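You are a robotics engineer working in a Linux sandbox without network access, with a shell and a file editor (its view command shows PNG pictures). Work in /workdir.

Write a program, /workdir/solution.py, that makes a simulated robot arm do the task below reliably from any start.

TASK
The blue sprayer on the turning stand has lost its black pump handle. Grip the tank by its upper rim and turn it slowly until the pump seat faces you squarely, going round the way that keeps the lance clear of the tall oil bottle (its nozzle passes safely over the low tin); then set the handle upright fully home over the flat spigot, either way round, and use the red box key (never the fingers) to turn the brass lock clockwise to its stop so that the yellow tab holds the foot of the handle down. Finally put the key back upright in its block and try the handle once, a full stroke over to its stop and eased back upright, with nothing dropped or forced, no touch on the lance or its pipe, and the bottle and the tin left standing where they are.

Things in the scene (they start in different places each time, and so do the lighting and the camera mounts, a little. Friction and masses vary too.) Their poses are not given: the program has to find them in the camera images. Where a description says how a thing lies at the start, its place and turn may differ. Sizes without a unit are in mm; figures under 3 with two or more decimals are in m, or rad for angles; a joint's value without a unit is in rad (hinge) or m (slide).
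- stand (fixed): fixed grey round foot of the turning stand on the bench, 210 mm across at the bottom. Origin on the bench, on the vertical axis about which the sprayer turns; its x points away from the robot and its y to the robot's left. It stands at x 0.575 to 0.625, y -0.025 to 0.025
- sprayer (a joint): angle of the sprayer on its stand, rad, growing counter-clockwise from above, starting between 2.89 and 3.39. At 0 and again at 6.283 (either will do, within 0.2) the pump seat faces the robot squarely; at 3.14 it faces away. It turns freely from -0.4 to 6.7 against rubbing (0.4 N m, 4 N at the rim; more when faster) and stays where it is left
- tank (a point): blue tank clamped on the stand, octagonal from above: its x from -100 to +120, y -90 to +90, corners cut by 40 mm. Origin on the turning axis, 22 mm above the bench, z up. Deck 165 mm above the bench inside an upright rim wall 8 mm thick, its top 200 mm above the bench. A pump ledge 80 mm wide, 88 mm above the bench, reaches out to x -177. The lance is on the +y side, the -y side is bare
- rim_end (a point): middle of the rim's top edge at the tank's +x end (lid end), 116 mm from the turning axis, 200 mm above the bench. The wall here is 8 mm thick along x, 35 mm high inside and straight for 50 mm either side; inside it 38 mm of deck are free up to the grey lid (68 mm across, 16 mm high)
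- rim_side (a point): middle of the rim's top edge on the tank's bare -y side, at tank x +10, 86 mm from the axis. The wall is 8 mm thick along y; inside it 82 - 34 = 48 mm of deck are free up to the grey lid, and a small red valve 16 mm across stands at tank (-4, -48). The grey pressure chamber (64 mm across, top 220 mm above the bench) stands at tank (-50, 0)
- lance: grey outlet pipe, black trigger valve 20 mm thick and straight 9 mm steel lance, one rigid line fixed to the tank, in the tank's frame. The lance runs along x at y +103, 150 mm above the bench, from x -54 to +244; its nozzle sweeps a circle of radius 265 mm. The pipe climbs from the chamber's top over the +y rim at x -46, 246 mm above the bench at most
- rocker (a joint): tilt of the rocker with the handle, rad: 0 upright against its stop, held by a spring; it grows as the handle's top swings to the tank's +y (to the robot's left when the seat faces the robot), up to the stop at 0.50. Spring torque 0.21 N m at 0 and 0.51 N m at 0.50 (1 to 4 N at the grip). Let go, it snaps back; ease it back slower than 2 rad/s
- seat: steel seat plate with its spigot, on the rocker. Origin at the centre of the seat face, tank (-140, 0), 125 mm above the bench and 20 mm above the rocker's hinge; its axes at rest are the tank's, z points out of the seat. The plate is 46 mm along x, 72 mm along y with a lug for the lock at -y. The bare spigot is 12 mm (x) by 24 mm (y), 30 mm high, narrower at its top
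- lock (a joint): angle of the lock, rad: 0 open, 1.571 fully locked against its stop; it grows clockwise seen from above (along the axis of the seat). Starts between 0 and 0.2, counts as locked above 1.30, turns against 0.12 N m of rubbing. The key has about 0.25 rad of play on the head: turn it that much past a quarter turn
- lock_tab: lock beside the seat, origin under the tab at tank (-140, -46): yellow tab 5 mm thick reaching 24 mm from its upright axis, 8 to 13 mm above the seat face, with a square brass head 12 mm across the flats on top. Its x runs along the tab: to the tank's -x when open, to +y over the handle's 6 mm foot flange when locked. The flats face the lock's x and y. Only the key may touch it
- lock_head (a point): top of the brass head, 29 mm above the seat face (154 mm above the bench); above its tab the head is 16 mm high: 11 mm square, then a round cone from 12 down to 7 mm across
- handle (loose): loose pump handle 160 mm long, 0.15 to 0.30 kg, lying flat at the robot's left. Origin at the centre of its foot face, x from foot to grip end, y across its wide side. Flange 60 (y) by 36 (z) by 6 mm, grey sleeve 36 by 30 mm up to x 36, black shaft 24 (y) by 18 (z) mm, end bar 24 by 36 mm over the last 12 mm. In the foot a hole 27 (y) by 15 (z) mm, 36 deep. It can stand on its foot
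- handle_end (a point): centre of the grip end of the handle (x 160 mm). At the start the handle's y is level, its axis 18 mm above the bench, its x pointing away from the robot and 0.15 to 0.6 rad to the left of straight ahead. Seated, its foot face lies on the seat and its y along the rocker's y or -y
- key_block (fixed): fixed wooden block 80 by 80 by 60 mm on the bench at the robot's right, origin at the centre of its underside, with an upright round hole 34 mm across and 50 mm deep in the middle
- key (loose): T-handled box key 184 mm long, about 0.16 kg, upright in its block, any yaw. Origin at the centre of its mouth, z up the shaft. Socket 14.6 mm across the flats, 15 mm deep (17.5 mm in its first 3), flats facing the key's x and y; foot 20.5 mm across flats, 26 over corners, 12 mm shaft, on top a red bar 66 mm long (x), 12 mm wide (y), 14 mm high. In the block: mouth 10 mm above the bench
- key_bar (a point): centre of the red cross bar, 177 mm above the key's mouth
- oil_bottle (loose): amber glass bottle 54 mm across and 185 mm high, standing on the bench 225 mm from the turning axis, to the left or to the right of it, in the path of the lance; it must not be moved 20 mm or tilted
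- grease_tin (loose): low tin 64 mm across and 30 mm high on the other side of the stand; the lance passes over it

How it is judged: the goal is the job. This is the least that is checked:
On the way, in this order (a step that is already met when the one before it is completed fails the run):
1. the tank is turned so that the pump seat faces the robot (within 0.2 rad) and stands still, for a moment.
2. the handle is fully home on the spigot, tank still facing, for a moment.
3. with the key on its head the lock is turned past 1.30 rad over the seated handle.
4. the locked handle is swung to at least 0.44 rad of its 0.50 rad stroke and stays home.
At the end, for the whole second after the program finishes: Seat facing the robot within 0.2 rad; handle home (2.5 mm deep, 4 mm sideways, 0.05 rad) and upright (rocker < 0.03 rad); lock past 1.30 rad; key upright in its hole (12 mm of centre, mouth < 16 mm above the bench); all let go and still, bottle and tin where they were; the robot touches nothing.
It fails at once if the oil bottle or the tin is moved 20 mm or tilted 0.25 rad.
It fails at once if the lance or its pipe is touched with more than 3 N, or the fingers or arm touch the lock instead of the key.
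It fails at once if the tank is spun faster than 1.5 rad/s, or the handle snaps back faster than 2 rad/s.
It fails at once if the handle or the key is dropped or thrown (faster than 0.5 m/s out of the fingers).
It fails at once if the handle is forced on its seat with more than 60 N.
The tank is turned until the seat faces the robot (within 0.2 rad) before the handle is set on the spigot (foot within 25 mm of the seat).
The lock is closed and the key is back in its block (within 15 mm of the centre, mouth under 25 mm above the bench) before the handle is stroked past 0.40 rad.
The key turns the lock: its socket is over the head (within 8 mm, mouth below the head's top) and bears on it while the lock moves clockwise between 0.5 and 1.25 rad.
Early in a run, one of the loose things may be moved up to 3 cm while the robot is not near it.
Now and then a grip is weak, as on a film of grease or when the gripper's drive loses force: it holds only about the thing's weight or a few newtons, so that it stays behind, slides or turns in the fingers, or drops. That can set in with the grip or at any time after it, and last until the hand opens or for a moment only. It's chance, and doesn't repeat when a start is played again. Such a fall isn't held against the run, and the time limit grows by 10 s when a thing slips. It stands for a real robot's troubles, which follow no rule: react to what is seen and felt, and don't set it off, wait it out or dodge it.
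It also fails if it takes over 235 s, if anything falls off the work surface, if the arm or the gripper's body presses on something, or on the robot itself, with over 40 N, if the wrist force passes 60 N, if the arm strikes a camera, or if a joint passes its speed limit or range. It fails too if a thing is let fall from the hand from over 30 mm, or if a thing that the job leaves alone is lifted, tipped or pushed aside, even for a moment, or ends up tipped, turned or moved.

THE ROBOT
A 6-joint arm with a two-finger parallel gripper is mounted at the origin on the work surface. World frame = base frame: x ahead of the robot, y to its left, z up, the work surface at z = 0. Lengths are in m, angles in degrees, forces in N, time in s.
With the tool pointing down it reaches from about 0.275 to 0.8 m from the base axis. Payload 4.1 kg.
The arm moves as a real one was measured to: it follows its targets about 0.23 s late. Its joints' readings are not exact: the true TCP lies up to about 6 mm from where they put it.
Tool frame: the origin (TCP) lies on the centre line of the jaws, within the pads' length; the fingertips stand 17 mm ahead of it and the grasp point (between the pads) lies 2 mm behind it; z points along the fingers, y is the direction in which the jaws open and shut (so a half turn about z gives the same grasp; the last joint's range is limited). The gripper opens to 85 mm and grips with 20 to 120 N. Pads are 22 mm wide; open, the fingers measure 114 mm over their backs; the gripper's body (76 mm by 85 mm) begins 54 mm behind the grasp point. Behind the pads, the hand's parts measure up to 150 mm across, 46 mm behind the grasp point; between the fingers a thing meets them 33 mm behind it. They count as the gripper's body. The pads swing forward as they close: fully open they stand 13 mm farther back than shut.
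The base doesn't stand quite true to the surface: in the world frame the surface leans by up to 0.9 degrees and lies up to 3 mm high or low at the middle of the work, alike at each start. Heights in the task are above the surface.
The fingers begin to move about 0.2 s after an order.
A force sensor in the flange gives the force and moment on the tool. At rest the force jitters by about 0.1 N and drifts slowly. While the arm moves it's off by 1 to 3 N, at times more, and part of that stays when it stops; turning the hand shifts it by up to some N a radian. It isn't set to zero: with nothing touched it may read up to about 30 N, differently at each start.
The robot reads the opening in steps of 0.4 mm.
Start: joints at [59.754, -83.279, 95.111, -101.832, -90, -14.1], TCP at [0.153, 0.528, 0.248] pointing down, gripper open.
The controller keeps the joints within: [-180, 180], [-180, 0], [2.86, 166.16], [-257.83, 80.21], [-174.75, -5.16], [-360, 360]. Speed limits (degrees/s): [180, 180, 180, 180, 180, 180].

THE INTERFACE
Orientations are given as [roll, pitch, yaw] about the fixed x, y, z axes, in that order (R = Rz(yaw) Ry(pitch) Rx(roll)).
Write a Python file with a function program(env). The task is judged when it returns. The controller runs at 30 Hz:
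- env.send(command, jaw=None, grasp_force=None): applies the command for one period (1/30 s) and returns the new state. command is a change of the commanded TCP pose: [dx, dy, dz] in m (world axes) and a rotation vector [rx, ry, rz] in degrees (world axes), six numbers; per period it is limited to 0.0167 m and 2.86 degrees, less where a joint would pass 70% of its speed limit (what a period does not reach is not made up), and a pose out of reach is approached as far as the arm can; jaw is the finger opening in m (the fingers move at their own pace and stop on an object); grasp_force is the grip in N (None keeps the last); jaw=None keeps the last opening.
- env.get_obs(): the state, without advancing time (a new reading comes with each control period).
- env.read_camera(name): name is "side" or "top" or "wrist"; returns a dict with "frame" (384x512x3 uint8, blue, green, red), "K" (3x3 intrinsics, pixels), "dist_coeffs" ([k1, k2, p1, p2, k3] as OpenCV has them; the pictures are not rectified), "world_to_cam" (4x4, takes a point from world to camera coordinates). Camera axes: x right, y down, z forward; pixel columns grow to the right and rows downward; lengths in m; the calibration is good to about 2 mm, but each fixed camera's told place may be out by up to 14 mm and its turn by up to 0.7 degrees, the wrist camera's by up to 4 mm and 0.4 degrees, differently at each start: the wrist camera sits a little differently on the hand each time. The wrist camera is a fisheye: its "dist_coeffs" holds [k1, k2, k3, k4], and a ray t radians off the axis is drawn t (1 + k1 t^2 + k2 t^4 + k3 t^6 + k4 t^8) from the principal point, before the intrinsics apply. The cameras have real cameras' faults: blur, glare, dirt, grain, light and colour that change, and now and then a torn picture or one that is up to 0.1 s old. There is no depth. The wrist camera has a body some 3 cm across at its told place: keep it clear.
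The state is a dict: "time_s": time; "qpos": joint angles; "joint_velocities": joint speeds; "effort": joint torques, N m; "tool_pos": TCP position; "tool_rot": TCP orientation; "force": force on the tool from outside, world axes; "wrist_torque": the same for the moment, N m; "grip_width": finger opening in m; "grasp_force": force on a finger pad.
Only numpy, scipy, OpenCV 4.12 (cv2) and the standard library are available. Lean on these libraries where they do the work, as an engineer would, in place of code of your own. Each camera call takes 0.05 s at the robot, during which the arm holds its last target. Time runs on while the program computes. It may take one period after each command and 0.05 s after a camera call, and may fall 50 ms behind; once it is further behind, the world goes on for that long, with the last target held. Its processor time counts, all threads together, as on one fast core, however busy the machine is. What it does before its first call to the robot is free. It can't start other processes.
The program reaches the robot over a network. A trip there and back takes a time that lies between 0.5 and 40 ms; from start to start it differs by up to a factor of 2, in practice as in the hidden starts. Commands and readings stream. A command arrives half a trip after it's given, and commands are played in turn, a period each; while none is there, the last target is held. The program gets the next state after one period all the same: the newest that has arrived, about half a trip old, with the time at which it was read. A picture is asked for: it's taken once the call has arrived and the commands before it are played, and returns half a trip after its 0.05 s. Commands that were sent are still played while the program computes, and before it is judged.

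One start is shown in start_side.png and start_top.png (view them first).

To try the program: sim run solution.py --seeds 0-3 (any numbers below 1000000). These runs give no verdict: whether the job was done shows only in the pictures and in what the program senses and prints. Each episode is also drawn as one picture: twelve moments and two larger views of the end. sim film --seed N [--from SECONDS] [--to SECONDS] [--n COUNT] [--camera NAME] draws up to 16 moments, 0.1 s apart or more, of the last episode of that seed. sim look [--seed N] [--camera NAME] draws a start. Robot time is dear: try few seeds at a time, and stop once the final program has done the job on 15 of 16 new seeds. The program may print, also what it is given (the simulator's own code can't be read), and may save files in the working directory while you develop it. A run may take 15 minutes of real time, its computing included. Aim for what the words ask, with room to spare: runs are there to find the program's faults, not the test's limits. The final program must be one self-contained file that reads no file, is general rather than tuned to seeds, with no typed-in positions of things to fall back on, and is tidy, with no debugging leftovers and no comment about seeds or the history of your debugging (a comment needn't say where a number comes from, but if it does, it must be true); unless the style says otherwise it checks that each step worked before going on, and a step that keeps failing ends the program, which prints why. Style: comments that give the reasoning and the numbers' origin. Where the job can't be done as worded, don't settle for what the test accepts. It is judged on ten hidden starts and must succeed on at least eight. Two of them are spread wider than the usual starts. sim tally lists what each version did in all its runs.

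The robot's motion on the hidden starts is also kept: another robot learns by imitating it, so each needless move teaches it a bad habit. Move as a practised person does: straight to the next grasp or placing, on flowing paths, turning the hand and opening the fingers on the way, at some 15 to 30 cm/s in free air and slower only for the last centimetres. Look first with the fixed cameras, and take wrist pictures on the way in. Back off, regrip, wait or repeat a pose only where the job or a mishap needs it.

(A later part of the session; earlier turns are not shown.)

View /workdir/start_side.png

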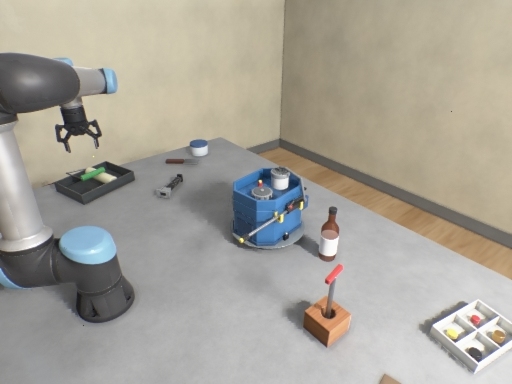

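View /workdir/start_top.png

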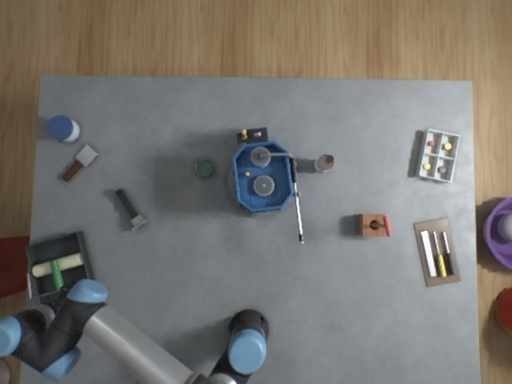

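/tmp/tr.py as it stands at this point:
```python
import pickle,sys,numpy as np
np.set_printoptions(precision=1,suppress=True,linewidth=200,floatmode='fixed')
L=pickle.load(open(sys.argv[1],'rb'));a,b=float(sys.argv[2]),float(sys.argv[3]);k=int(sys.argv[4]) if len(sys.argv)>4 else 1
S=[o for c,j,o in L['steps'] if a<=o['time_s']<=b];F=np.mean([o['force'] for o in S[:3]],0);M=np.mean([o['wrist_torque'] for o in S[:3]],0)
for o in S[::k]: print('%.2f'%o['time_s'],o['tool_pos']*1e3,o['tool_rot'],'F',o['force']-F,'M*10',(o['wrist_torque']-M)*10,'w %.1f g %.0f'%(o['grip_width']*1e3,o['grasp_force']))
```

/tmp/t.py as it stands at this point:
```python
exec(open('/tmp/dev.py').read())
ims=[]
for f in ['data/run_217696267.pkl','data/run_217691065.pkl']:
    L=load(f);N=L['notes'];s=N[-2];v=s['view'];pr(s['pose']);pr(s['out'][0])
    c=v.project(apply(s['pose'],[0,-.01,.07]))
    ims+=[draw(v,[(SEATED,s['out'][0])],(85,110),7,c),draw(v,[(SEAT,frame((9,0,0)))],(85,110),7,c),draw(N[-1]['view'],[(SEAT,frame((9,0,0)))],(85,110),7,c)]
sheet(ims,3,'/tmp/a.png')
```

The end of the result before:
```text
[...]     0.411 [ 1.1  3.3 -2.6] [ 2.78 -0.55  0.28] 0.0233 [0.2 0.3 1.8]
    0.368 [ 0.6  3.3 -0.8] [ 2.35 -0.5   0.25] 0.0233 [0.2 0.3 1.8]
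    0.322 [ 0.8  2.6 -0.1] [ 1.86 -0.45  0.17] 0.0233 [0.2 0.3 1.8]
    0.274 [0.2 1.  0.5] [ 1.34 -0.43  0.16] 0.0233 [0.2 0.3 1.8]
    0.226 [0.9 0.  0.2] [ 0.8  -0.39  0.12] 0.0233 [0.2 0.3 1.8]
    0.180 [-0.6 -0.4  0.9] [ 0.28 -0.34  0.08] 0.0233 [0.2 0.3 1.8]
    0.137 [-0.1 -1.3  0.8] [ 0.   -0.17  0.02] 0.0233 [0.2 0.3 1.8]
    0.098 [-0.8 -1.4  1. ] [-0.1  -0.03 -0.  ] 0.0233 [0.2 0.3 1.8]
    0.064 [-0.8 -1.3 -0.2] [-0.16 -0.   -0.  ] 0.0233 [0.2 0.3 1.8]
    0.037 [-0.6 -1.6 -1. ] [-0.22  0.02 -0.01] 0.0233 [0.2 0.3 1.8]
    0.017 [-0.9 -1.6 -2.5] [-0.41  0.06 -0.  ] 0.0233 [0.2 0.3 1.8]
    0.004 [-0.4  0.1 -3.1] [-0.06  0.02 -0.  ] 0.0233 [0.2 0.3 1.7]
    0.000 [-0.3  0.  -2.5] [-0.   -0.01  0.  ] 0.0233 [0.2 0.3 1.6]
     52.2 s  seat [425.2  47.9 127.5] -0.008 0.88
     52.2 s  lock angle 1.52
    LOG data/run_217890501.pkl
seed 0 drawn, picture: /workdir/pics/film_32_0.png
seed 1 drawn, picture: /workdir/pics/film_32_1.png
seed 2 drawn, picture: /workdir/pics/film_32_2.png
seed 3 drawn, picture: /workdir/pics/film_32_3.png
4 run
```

```bash
cd /workdir; python3 /tmp/tr.py data/run_217851184.pkl 15.0 18 2; echo; python3 /tmp/tr.py data/run_217851903.pkl 14.4 18 2
```

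View /workdir/pics/film_32_2.png

View /workdir/pics/film_32_1.png

```text
15.00 [597.1 242.7  46.4] [-180.0  -45.0 -173.1] F [ 0.2 -0.3  0.2] M*10 [ 0.0 -0.0  0.1] w 35.9 g 0
15.07 [597.0 242.6  42.3] [-180.0  -45.0 -173.1] F [-0.1  0.4  0.1] M*10 [0.0 0.0 0.0] w 35.9 g 0
15.13 [597.0 242.6  38.8] [-180.0  -45.0 -173.1] F [-0.3  0.1  0.0] M*10 [ 0.1 -0.1 -0.1] w 35.9 g 0
15.20 [596.9 242.6  35.9] [-180.0  -45.0 -173.1] F [-0.2  0.2 -1.1] M*10 [ 0.1 -0.0 -0.0] w 35.9 g 0
15.27 [596.9 242.6  33.7] [-180.0  -45.0 -173.1] F [-0.5  1.2 -0.6] M*10 [ 0.0 -0.1 -0.2] w 35.9 g 0
15.33 [596.9 242.6  32.1] [-180.0  -45.0 -173.1] F [-0.2  0.2 -0.7] M*10 [ 0.0 -0.0 -0.1] w 35.9 g 0
15.40 [596.8 242.6  31.2] [-180.0  -45.0 -173.1] F [ 0.1  0.5 -0.2] M*10 [ 0.2 -0.0  0.0] w 35.9 g 0
15.47 [596.8 242.6  30.6] [-180.0  -45.0 -173.1] F [-0.1  0.2 -0.2] M*10 [ 0.2  0.1 -0.0] w 35.9 g 0
15.53 [596.9 242.6  30.4] [-180.0  -45.0 -173.1] F [-0.1  0.4 -0.3] M*10 [ 0.1  0.1 -0.0] w 35.9 g 0
15.60 [596.9 242.6  30.3] [-180.0  -45.0 -173.1] F [-0.2  0.2 -0.3] M*10 [-0.0  0.1 -0.1] w 35.9 g 0
15.67 [596.8 242.6  30.2] [-180.0  -45.0 -173.1] F [-0.3  0.2 -0.3] M*10 [-0.0  0.2 -0.1] w 35.9 g 0
15.73 [596.9 242.6  30.3] [-180.0  -45.0 -173.1] F [-0.1  0.4 -0.4] M*10 [ 0.0  0.0 -0.1] w 32.4 g 0
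15.80 [596.9 242.6  30.3] [-180.0  -45.0 -173.1] F [-0.6  1.4 12.1] M*10 [-0.3 22.9 -1.1] w 22.9 g 49
15.87 [596.9 242.6  30.5] [-180.0  -45.0 -173.1] F [0.3 0.3 2.5] M*10 [ 0.3  4.5 -0.0] w 22.1 g 98
15.93 [596.9 242.6  30.5] [-180.0  -45.0 -173.1] F [-0.0  0.6  2.3] M*10 [ 0.6  4.2 -0.3] w 22.1 g 98
16.00 [596.9 242.6  30.5] [-180.0  -45.0 -173.1] F [-0.4  0.4  2.1] M*10 [ 0.5  4.5 -0.8] w 22.1 g 98
16.07 [596.9 242.6  30.5] [-180.0  -45.0 -173.1] F [-0.6  0.5 -1.0] M*10 [ 1.0 -0.7 -0.4] w 23.3 g 43
16.13 [596.6 242.5  30.8] [-180.0  -45.0 -173.1] F [-0.4  0.3 -2.7] M*10 [ 0.8 -3.8 -0.1] w 23.7 g 23
16.20 [595.9 242.5  32.5] [-180.0  -45.0 -173.1] F [-0.5  0.7 -2.8] M*10 [ 0.9 -4.2 -0.1] w 23.7 g 22
16.27 [594.4 242.3  36.8] [-180.0  -45.0 -173.1] F [ 0.1  1.8 -3.7] M*10 [ 0.9 -4.2 -0.4] w 23.7 g 19
16.33 [591.9 241.9  44.5] [-180.0  -45.1 -173.1] F [ 0.3  0.2 -2.4] M*10 [ 0.5 -3.2  0.2] w 23.7 g 13
16.40 [588.3 241.5  55.9] [-180.0  -45.1 -173.1] F [ 0.0  0.9 -1.3] M*10 [ 0.2 -1.1  0.1] w 19.4 g 0

14.40 [464.5 403.2  42.5] [-180.0  -45.0 -147.1] F [ 0.3 -0.1  0.0] M*10 [ 0.0  0.1 -0.0] w 45.8 g 0
14.47 [464.4 403.2  39.1] [-180.0  -45.0 -147.1] F [-0.2  0.2  0.1] M*10 [ 0.1 -0.0 -0.0] w 45.8 g 0
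14.53 [464.4 403.2  36.4] [-180.0  -45.0 -147.1] F [-0.5  0.2 -0.4] M*10 [ 0.0  0.0 -0.0] w 45.8 g 0
14.60 [464.4 403.1  34.4] [-180.0  -45.0 -147.1] F [0.0 0.8 0.6] M*10 [ 0.0  0.0 -0.1] w 45.8 g 0
14.67 [464.4 403.1  33.0] [-180.0  -45.0 -147.1] F [0.5 0.8 0.7] M*10 [-0.1  0.2 -0.0] w 45.8 g 0
14.73 [464.4 403.1  32.1] [-180.0  -45.0 -147.1] F [0.1 0.3 0.2] M*10 [-0.2  0.1 -0.0] w 45.8 g 0
14.80 [464.4 403.1  31.6] [-180.0  -45.0 -147.1] F [-0.2  0.3 -0.1] M*10 [-0.1  0.0  0.0] w 45.8 g 0
14.87 [464.4 403.2  31.4] [-180.0  -45.0 -147.1] F [0.0 0.2 0.2] M*10 [-0.1  0.1  0.0] w 45.8 g 0
14.93 [464.4 403.2  31.4] [-180.0  -45.0 -147.1] F [ 0.1  0.4 -0.0] M*10 [-0.1  0.2 -0.0] w 45.8 g 0
15.00 [464.4 403.2  31.3] [-180.0  -45.0 -147.1] F [0.0 0.5 0.3] M*10 [-0.1  0.1  0.1] w 45.8 g 0
15.07 [464.4 403.2  31.3] [-180.0  -45.0 -147.1] F [-0.2  0.4  0.3] M*10 [-0.3  0.1  0.1] w 37.5 g 0
15.13 [464.4 403.1  31.3] [-180.0  -45.0 -147.1] F [-0.2  0.2  0.3] M*10 [-0.2 -0.0  0.2] w 27.7 g 0
15.20 [464.5 403.2  31.6] [-180.0  -45.0 -147.1] F [0.9 0.7 3.8] M*10 [-2.5  4.4  0.3] w 22.1 g 98
15.27 [464.5 403.2  31.6] [-180.0  -45.0 -147.1] F [0.4 0.5 3.0] M*10 [-1.5  3.6  0.0] w 22.1 g 98
15.33 [464.5 403.2  31.5] [-180.0  -45.0 -147.1] F [0.3 0.6 3.1] M*10 [-1.6  3.6 -0.0] w 22.1 g 98
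15.40 [464.5 403.2  31.6] [-180.0  -45.0 -147.1] F [0.4 0.7 2.8] M*10 [-1.1  2.8 -0.1] w 22.1 g 98
15.47 [464.4 403.1  31.6] [-180.0  -45.0 -147.1] F [-0.1  0.5 -1.2] M*10 [ 2.4 -2.8 -0.4] w 23.7 g 19
15.53 [464.0 402.9  32.5] [-180.0  -45.0 -147.1] F [-0.2  0.4 -1.5] M*10 [ 1.7 -2.1  0.0] w 23.7 g 11
15.60 [463.1 402.3  35.5] [-180.0  -45.1 -147.1] F [ 0.1  0.1 -1.5] M*10 [ 1.2 -2.4  0.2] w 23.7 g 9
15.67 [461.4 401.1  41.4] [-180.0  -45.1 -147.1] F [ 1.3  0.7 -1.7] M*10 [ 0.7 -2.2  0.6] w 23.7 g 7
15.73 [458.8 399.5  51.0] [-180.0  -45.1 -147.1] F [ 0.9  0.8 -0.6] M*10 [ 0.4 -1.8  0.5] w 23.7 g 5
15.80 [455.4 397.3  63.9] [-180.0  -45.1 -147.1] F [0.7 1.5 0.3] M*10 [ 0.2 -0.6 -0.1] w 14.2 g 0
```

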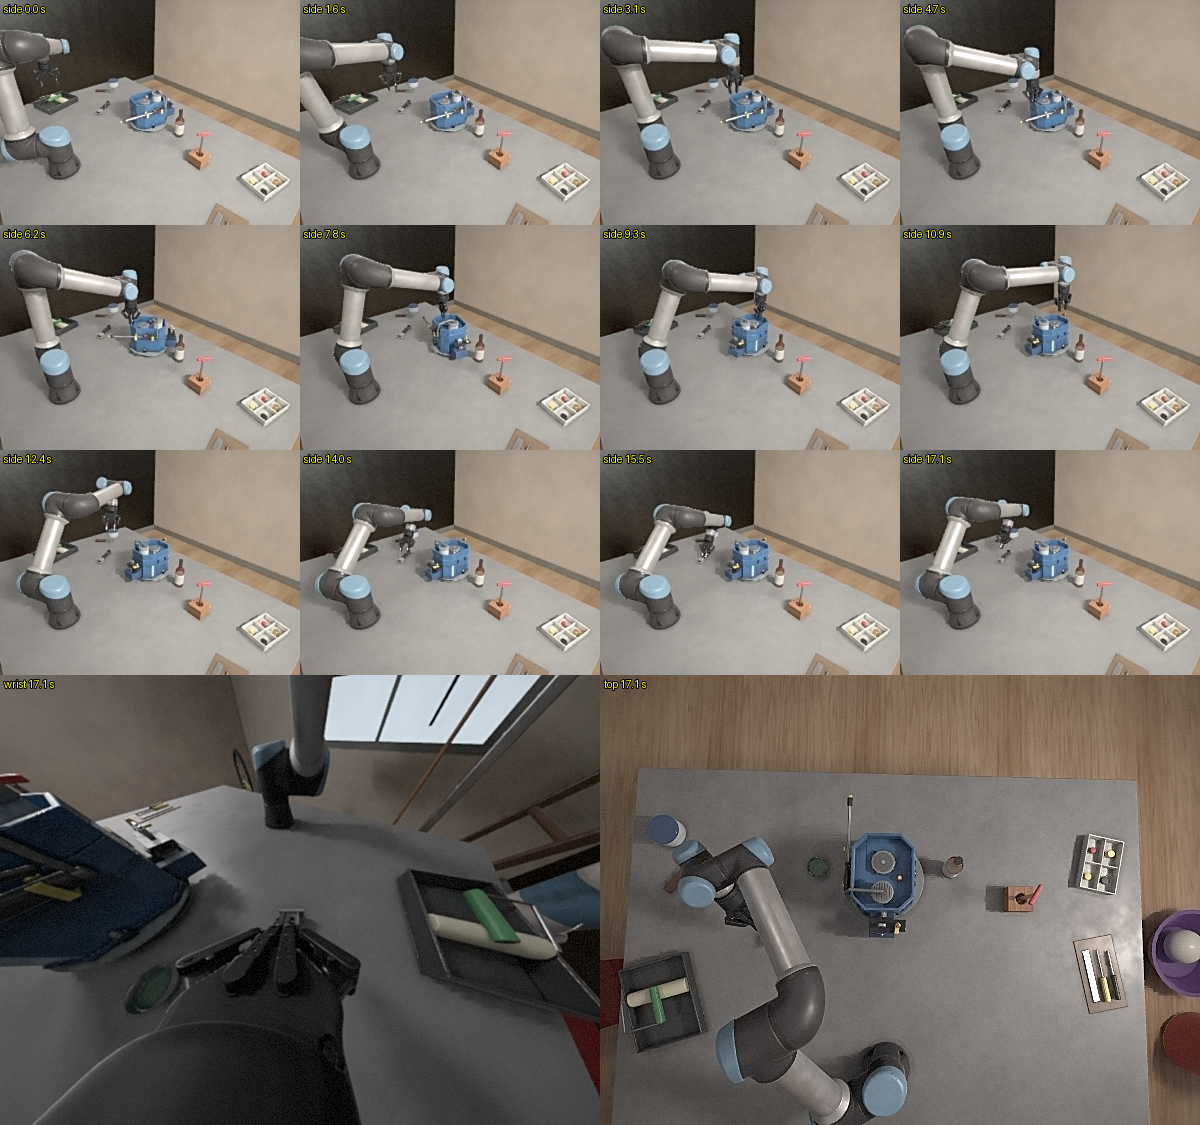

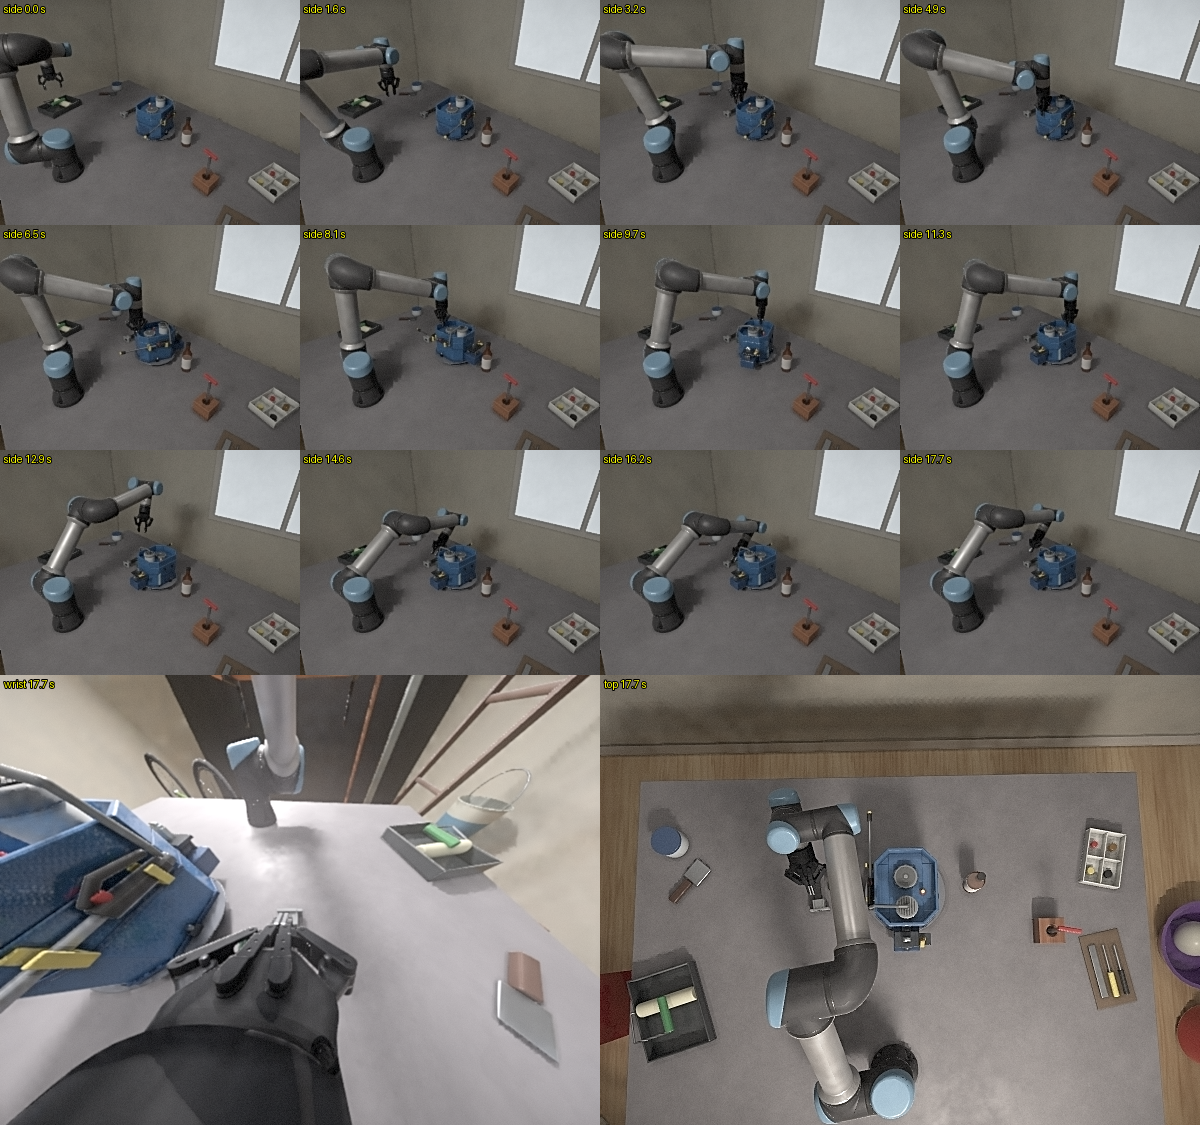

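```bash
cd /workdir; cat > /tmp/t.py <<'E'
exec(open('/tmp/dev.py').read())
def bar_end(view):
    z=np.arange(-.04,.06,.0005)
    line=np.stack(np.broadcast_arrays(.033,np.array([-.002,0,.002])[:,None],z),-1)
    b,g,r=cv2.split(np.log(view.sample(view.project(apply(view.hand,line)))+8))
    red=(r+b-2*g).mean(0)
    fall=np.maximum(red[:-8]-red[8:],0);k=np.argmax(fall);w=np.maximum(fall-fall[k]/2,0)*(abs(np.arange(len(fall))-k)<16)
    return w@z[4:-4]/w.sum()*1e3,fall[k]
for f in ['data/run_217893029.pkl','data/run_217890501.pkl','data/run_217696267.pkl','data/run_217691065.pkl']:
    L=pickle.load(open(f,'rb'))
    for v in wrist_views(L):
        v.hand=v.hand_shapes[0][1]
        if .009<v.obs['grip_width']<.014: print(f,v.obs['time_s'],np.array(bar_end(v)))
E
python3 /tmp/t.py
```

```text
X [-1.34  2.35 -1.5 ]
data/run_217893029.pkl 29.4917 [-8.29  0.22]
data/run_217893029.pkl 32.4417 [1.23 0.59]
data/run_217893029.pkl 42.2917 [-10.67   0.22]
X [ 1.16  1.16 -1.83]
data/run_217890501.pkl 27.725 [-1.6   0.26]
data/run_217890501.pkl 30.4083 [1.12 0.82]
data/run_217890501.pkl 39.6417 [-8.67  0.3 ]
X [-1.34  2.35 -1.5 ]
data/run_217696267.pkl 30.8333 [-2.83  0.35]
data/run_217696267.pkl 43.0167 [-10.6    0.18]
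X [-0.77 -1.65 -0.55]
data/run_217691065.pkl 30.4833 [2.61 0.41]
data/run_217691065.pkl 42.7 [-0.98  0.41]
```

```bash
cd /workdir; cat > /tmp/t.py <<'E'
exec(open('/tmp/dev.py').read())
ims=[]
for f in ['data/run_217893029.pkl','data/run_217890501.pkl','data/run_217691065.pkl']:
    L=pickle.load(open(f,'rb'))
    for v in wrist_views(L):
        v.hand=v.hand_shapes[0][1]
        if .009<v.obs['grip_width']<.014:
            K=v.hand@frame((0,0,.172),0,0,np.pi)
            ims.append(draw(v,[(KEY,K)],(60,70),8,v.project(apply(v.hand,[.03,0,0]))))
            z=np.arange(-.02,.02,.003)
            line=np.stack(np.broadcast_arrays(.033,np.array([-.002,0,.002])[:,None],z),-1)
            b,g,r=cv2.split(np.log(v.sample(v.project(apply(v.hand,line)))+8))
            print((r+b-2*g).mean(0),(r-g).mean(0))
sheet(ims,4,'/tmp/a.png')
E
python3 /tmp/t.py
```

View /tmp/a.png

```text
X [-1.34  2.35 -1.5 ]
[0.56 0.7  0.66 0.52 0.37 0.21 0.08 0.02 0.01 0.01 0.02 0.04 0.04 0.01] [0.6  0.73 0.68 0.52 0.38 0.29 0.21 0.16 0.13 0.13 0.13 0.14 0.13 0.1 ]
[ 0.5   0.35  0.38  0.45  0.43  0.38  0.31 -0.04 -0.44 -0.51 -0.48 -0.45 -0.39 -0.33] [ 0.51  0.36  0.42  0.48  0.45  0.4   0.3   0.2   0.06 -0.01 -0.02 -0.02 -0.03 -0.05]
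[ 0.46  0.49  0.42  0.26  0.18  0.05 -0.05 -0.08 -0.08 -0.09 -0.09 -0.08 -0.07 -0.05] [0.44 0.47 0.41 0.26 0.15 0.06 0.05 0.06 0.08 0.09 0.1  0.1  0.11 0.12]
X [ 1.16  1.16 -1.83]
[ 0.75  0.69  0.73  0.77  0.69  0.55  0.38  0.2   0.04 -0.01 -0.02 -0.02 -0.03 -0.03] [0.78 0.67 0.73 0.79 0.71 0.62 0.52 0.39 0.27 0.23 0.2  0.17 0.16 0.16]
[ 0.75  0.62  0.59  0.7   0.68  0.59  0.48 -0.   -0.53 -0.65 -0.65 -0.61 -0.54 -0.46] [ 0.78  0.66  0.65  0.75  0.71  0.66  0.59  0.25 -0.   -0.    0.01  0.01  0.01  0.01]
[ 0.73  0.85  0.82  0.63  0.42  0.26  0.06 -0.02 -0.01 -0.02 -0.04 -0.04 -0.05 -0.06] [0.74 0.86 0.85 0.65 0.41 0.23 0.11 0.1  0.14 0.16 0.17 0.18 0.18 0.18]
X [-0.77 -1.65 -0.55]
[ 0.81  0.85  0.9   0.86  0.71  0.62  0.46  0.18 -0.09 -0.38 -0.61 -0.7  -0.72 -0.71] [ 0.79  0.85  0.91  0.87  0.72  0.61  0.42  0.13 -0.06 -0.15 -0.12 -0.07 -0.06 -0.07]
[ 0.78  0.67  0.65  0.76  0.75  0.66  0.45  0.14 -0.   -0.01 -0.02 -0.03 -0.04 -0.04] [0.79 0.69 0.7  0.8  0.75 0.64 0.44 0.21 0.12 0.17 0.2  0.21 0.21 0.21]
```

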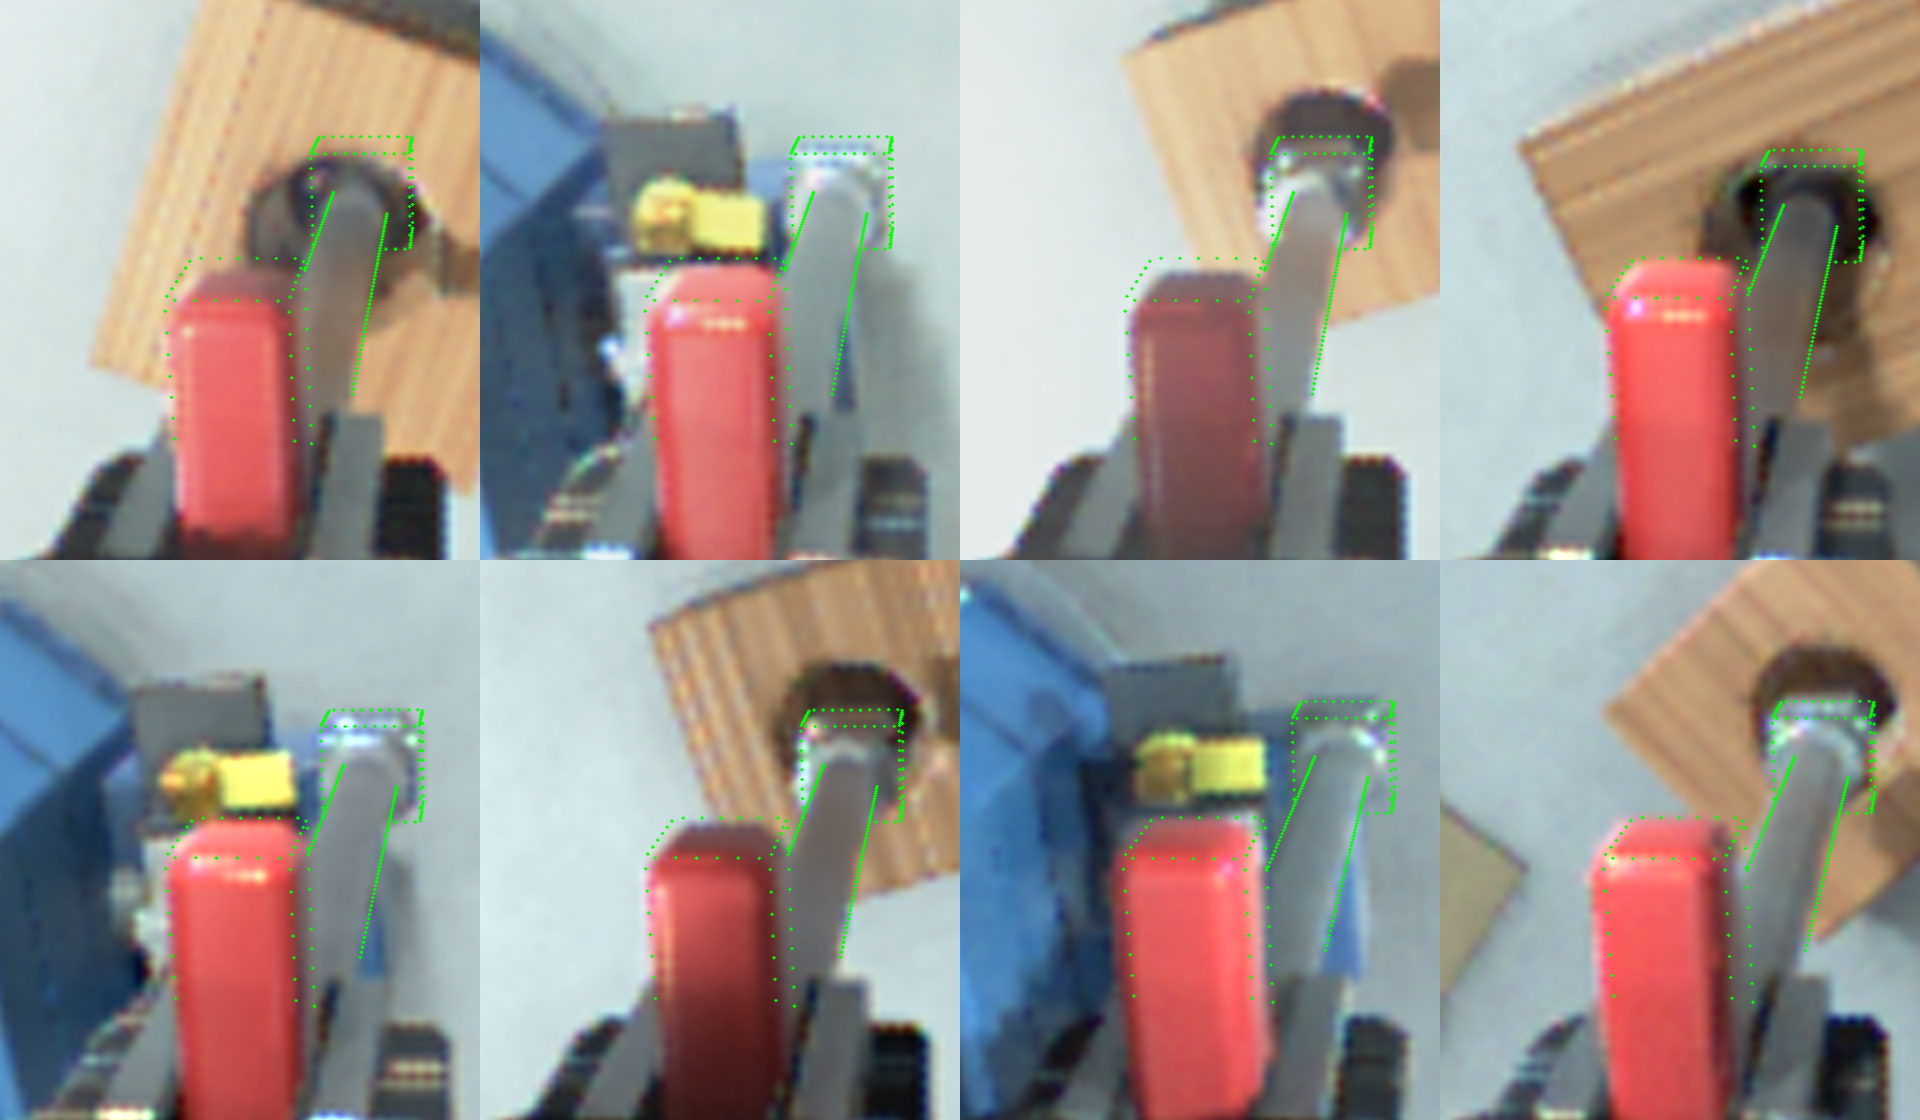

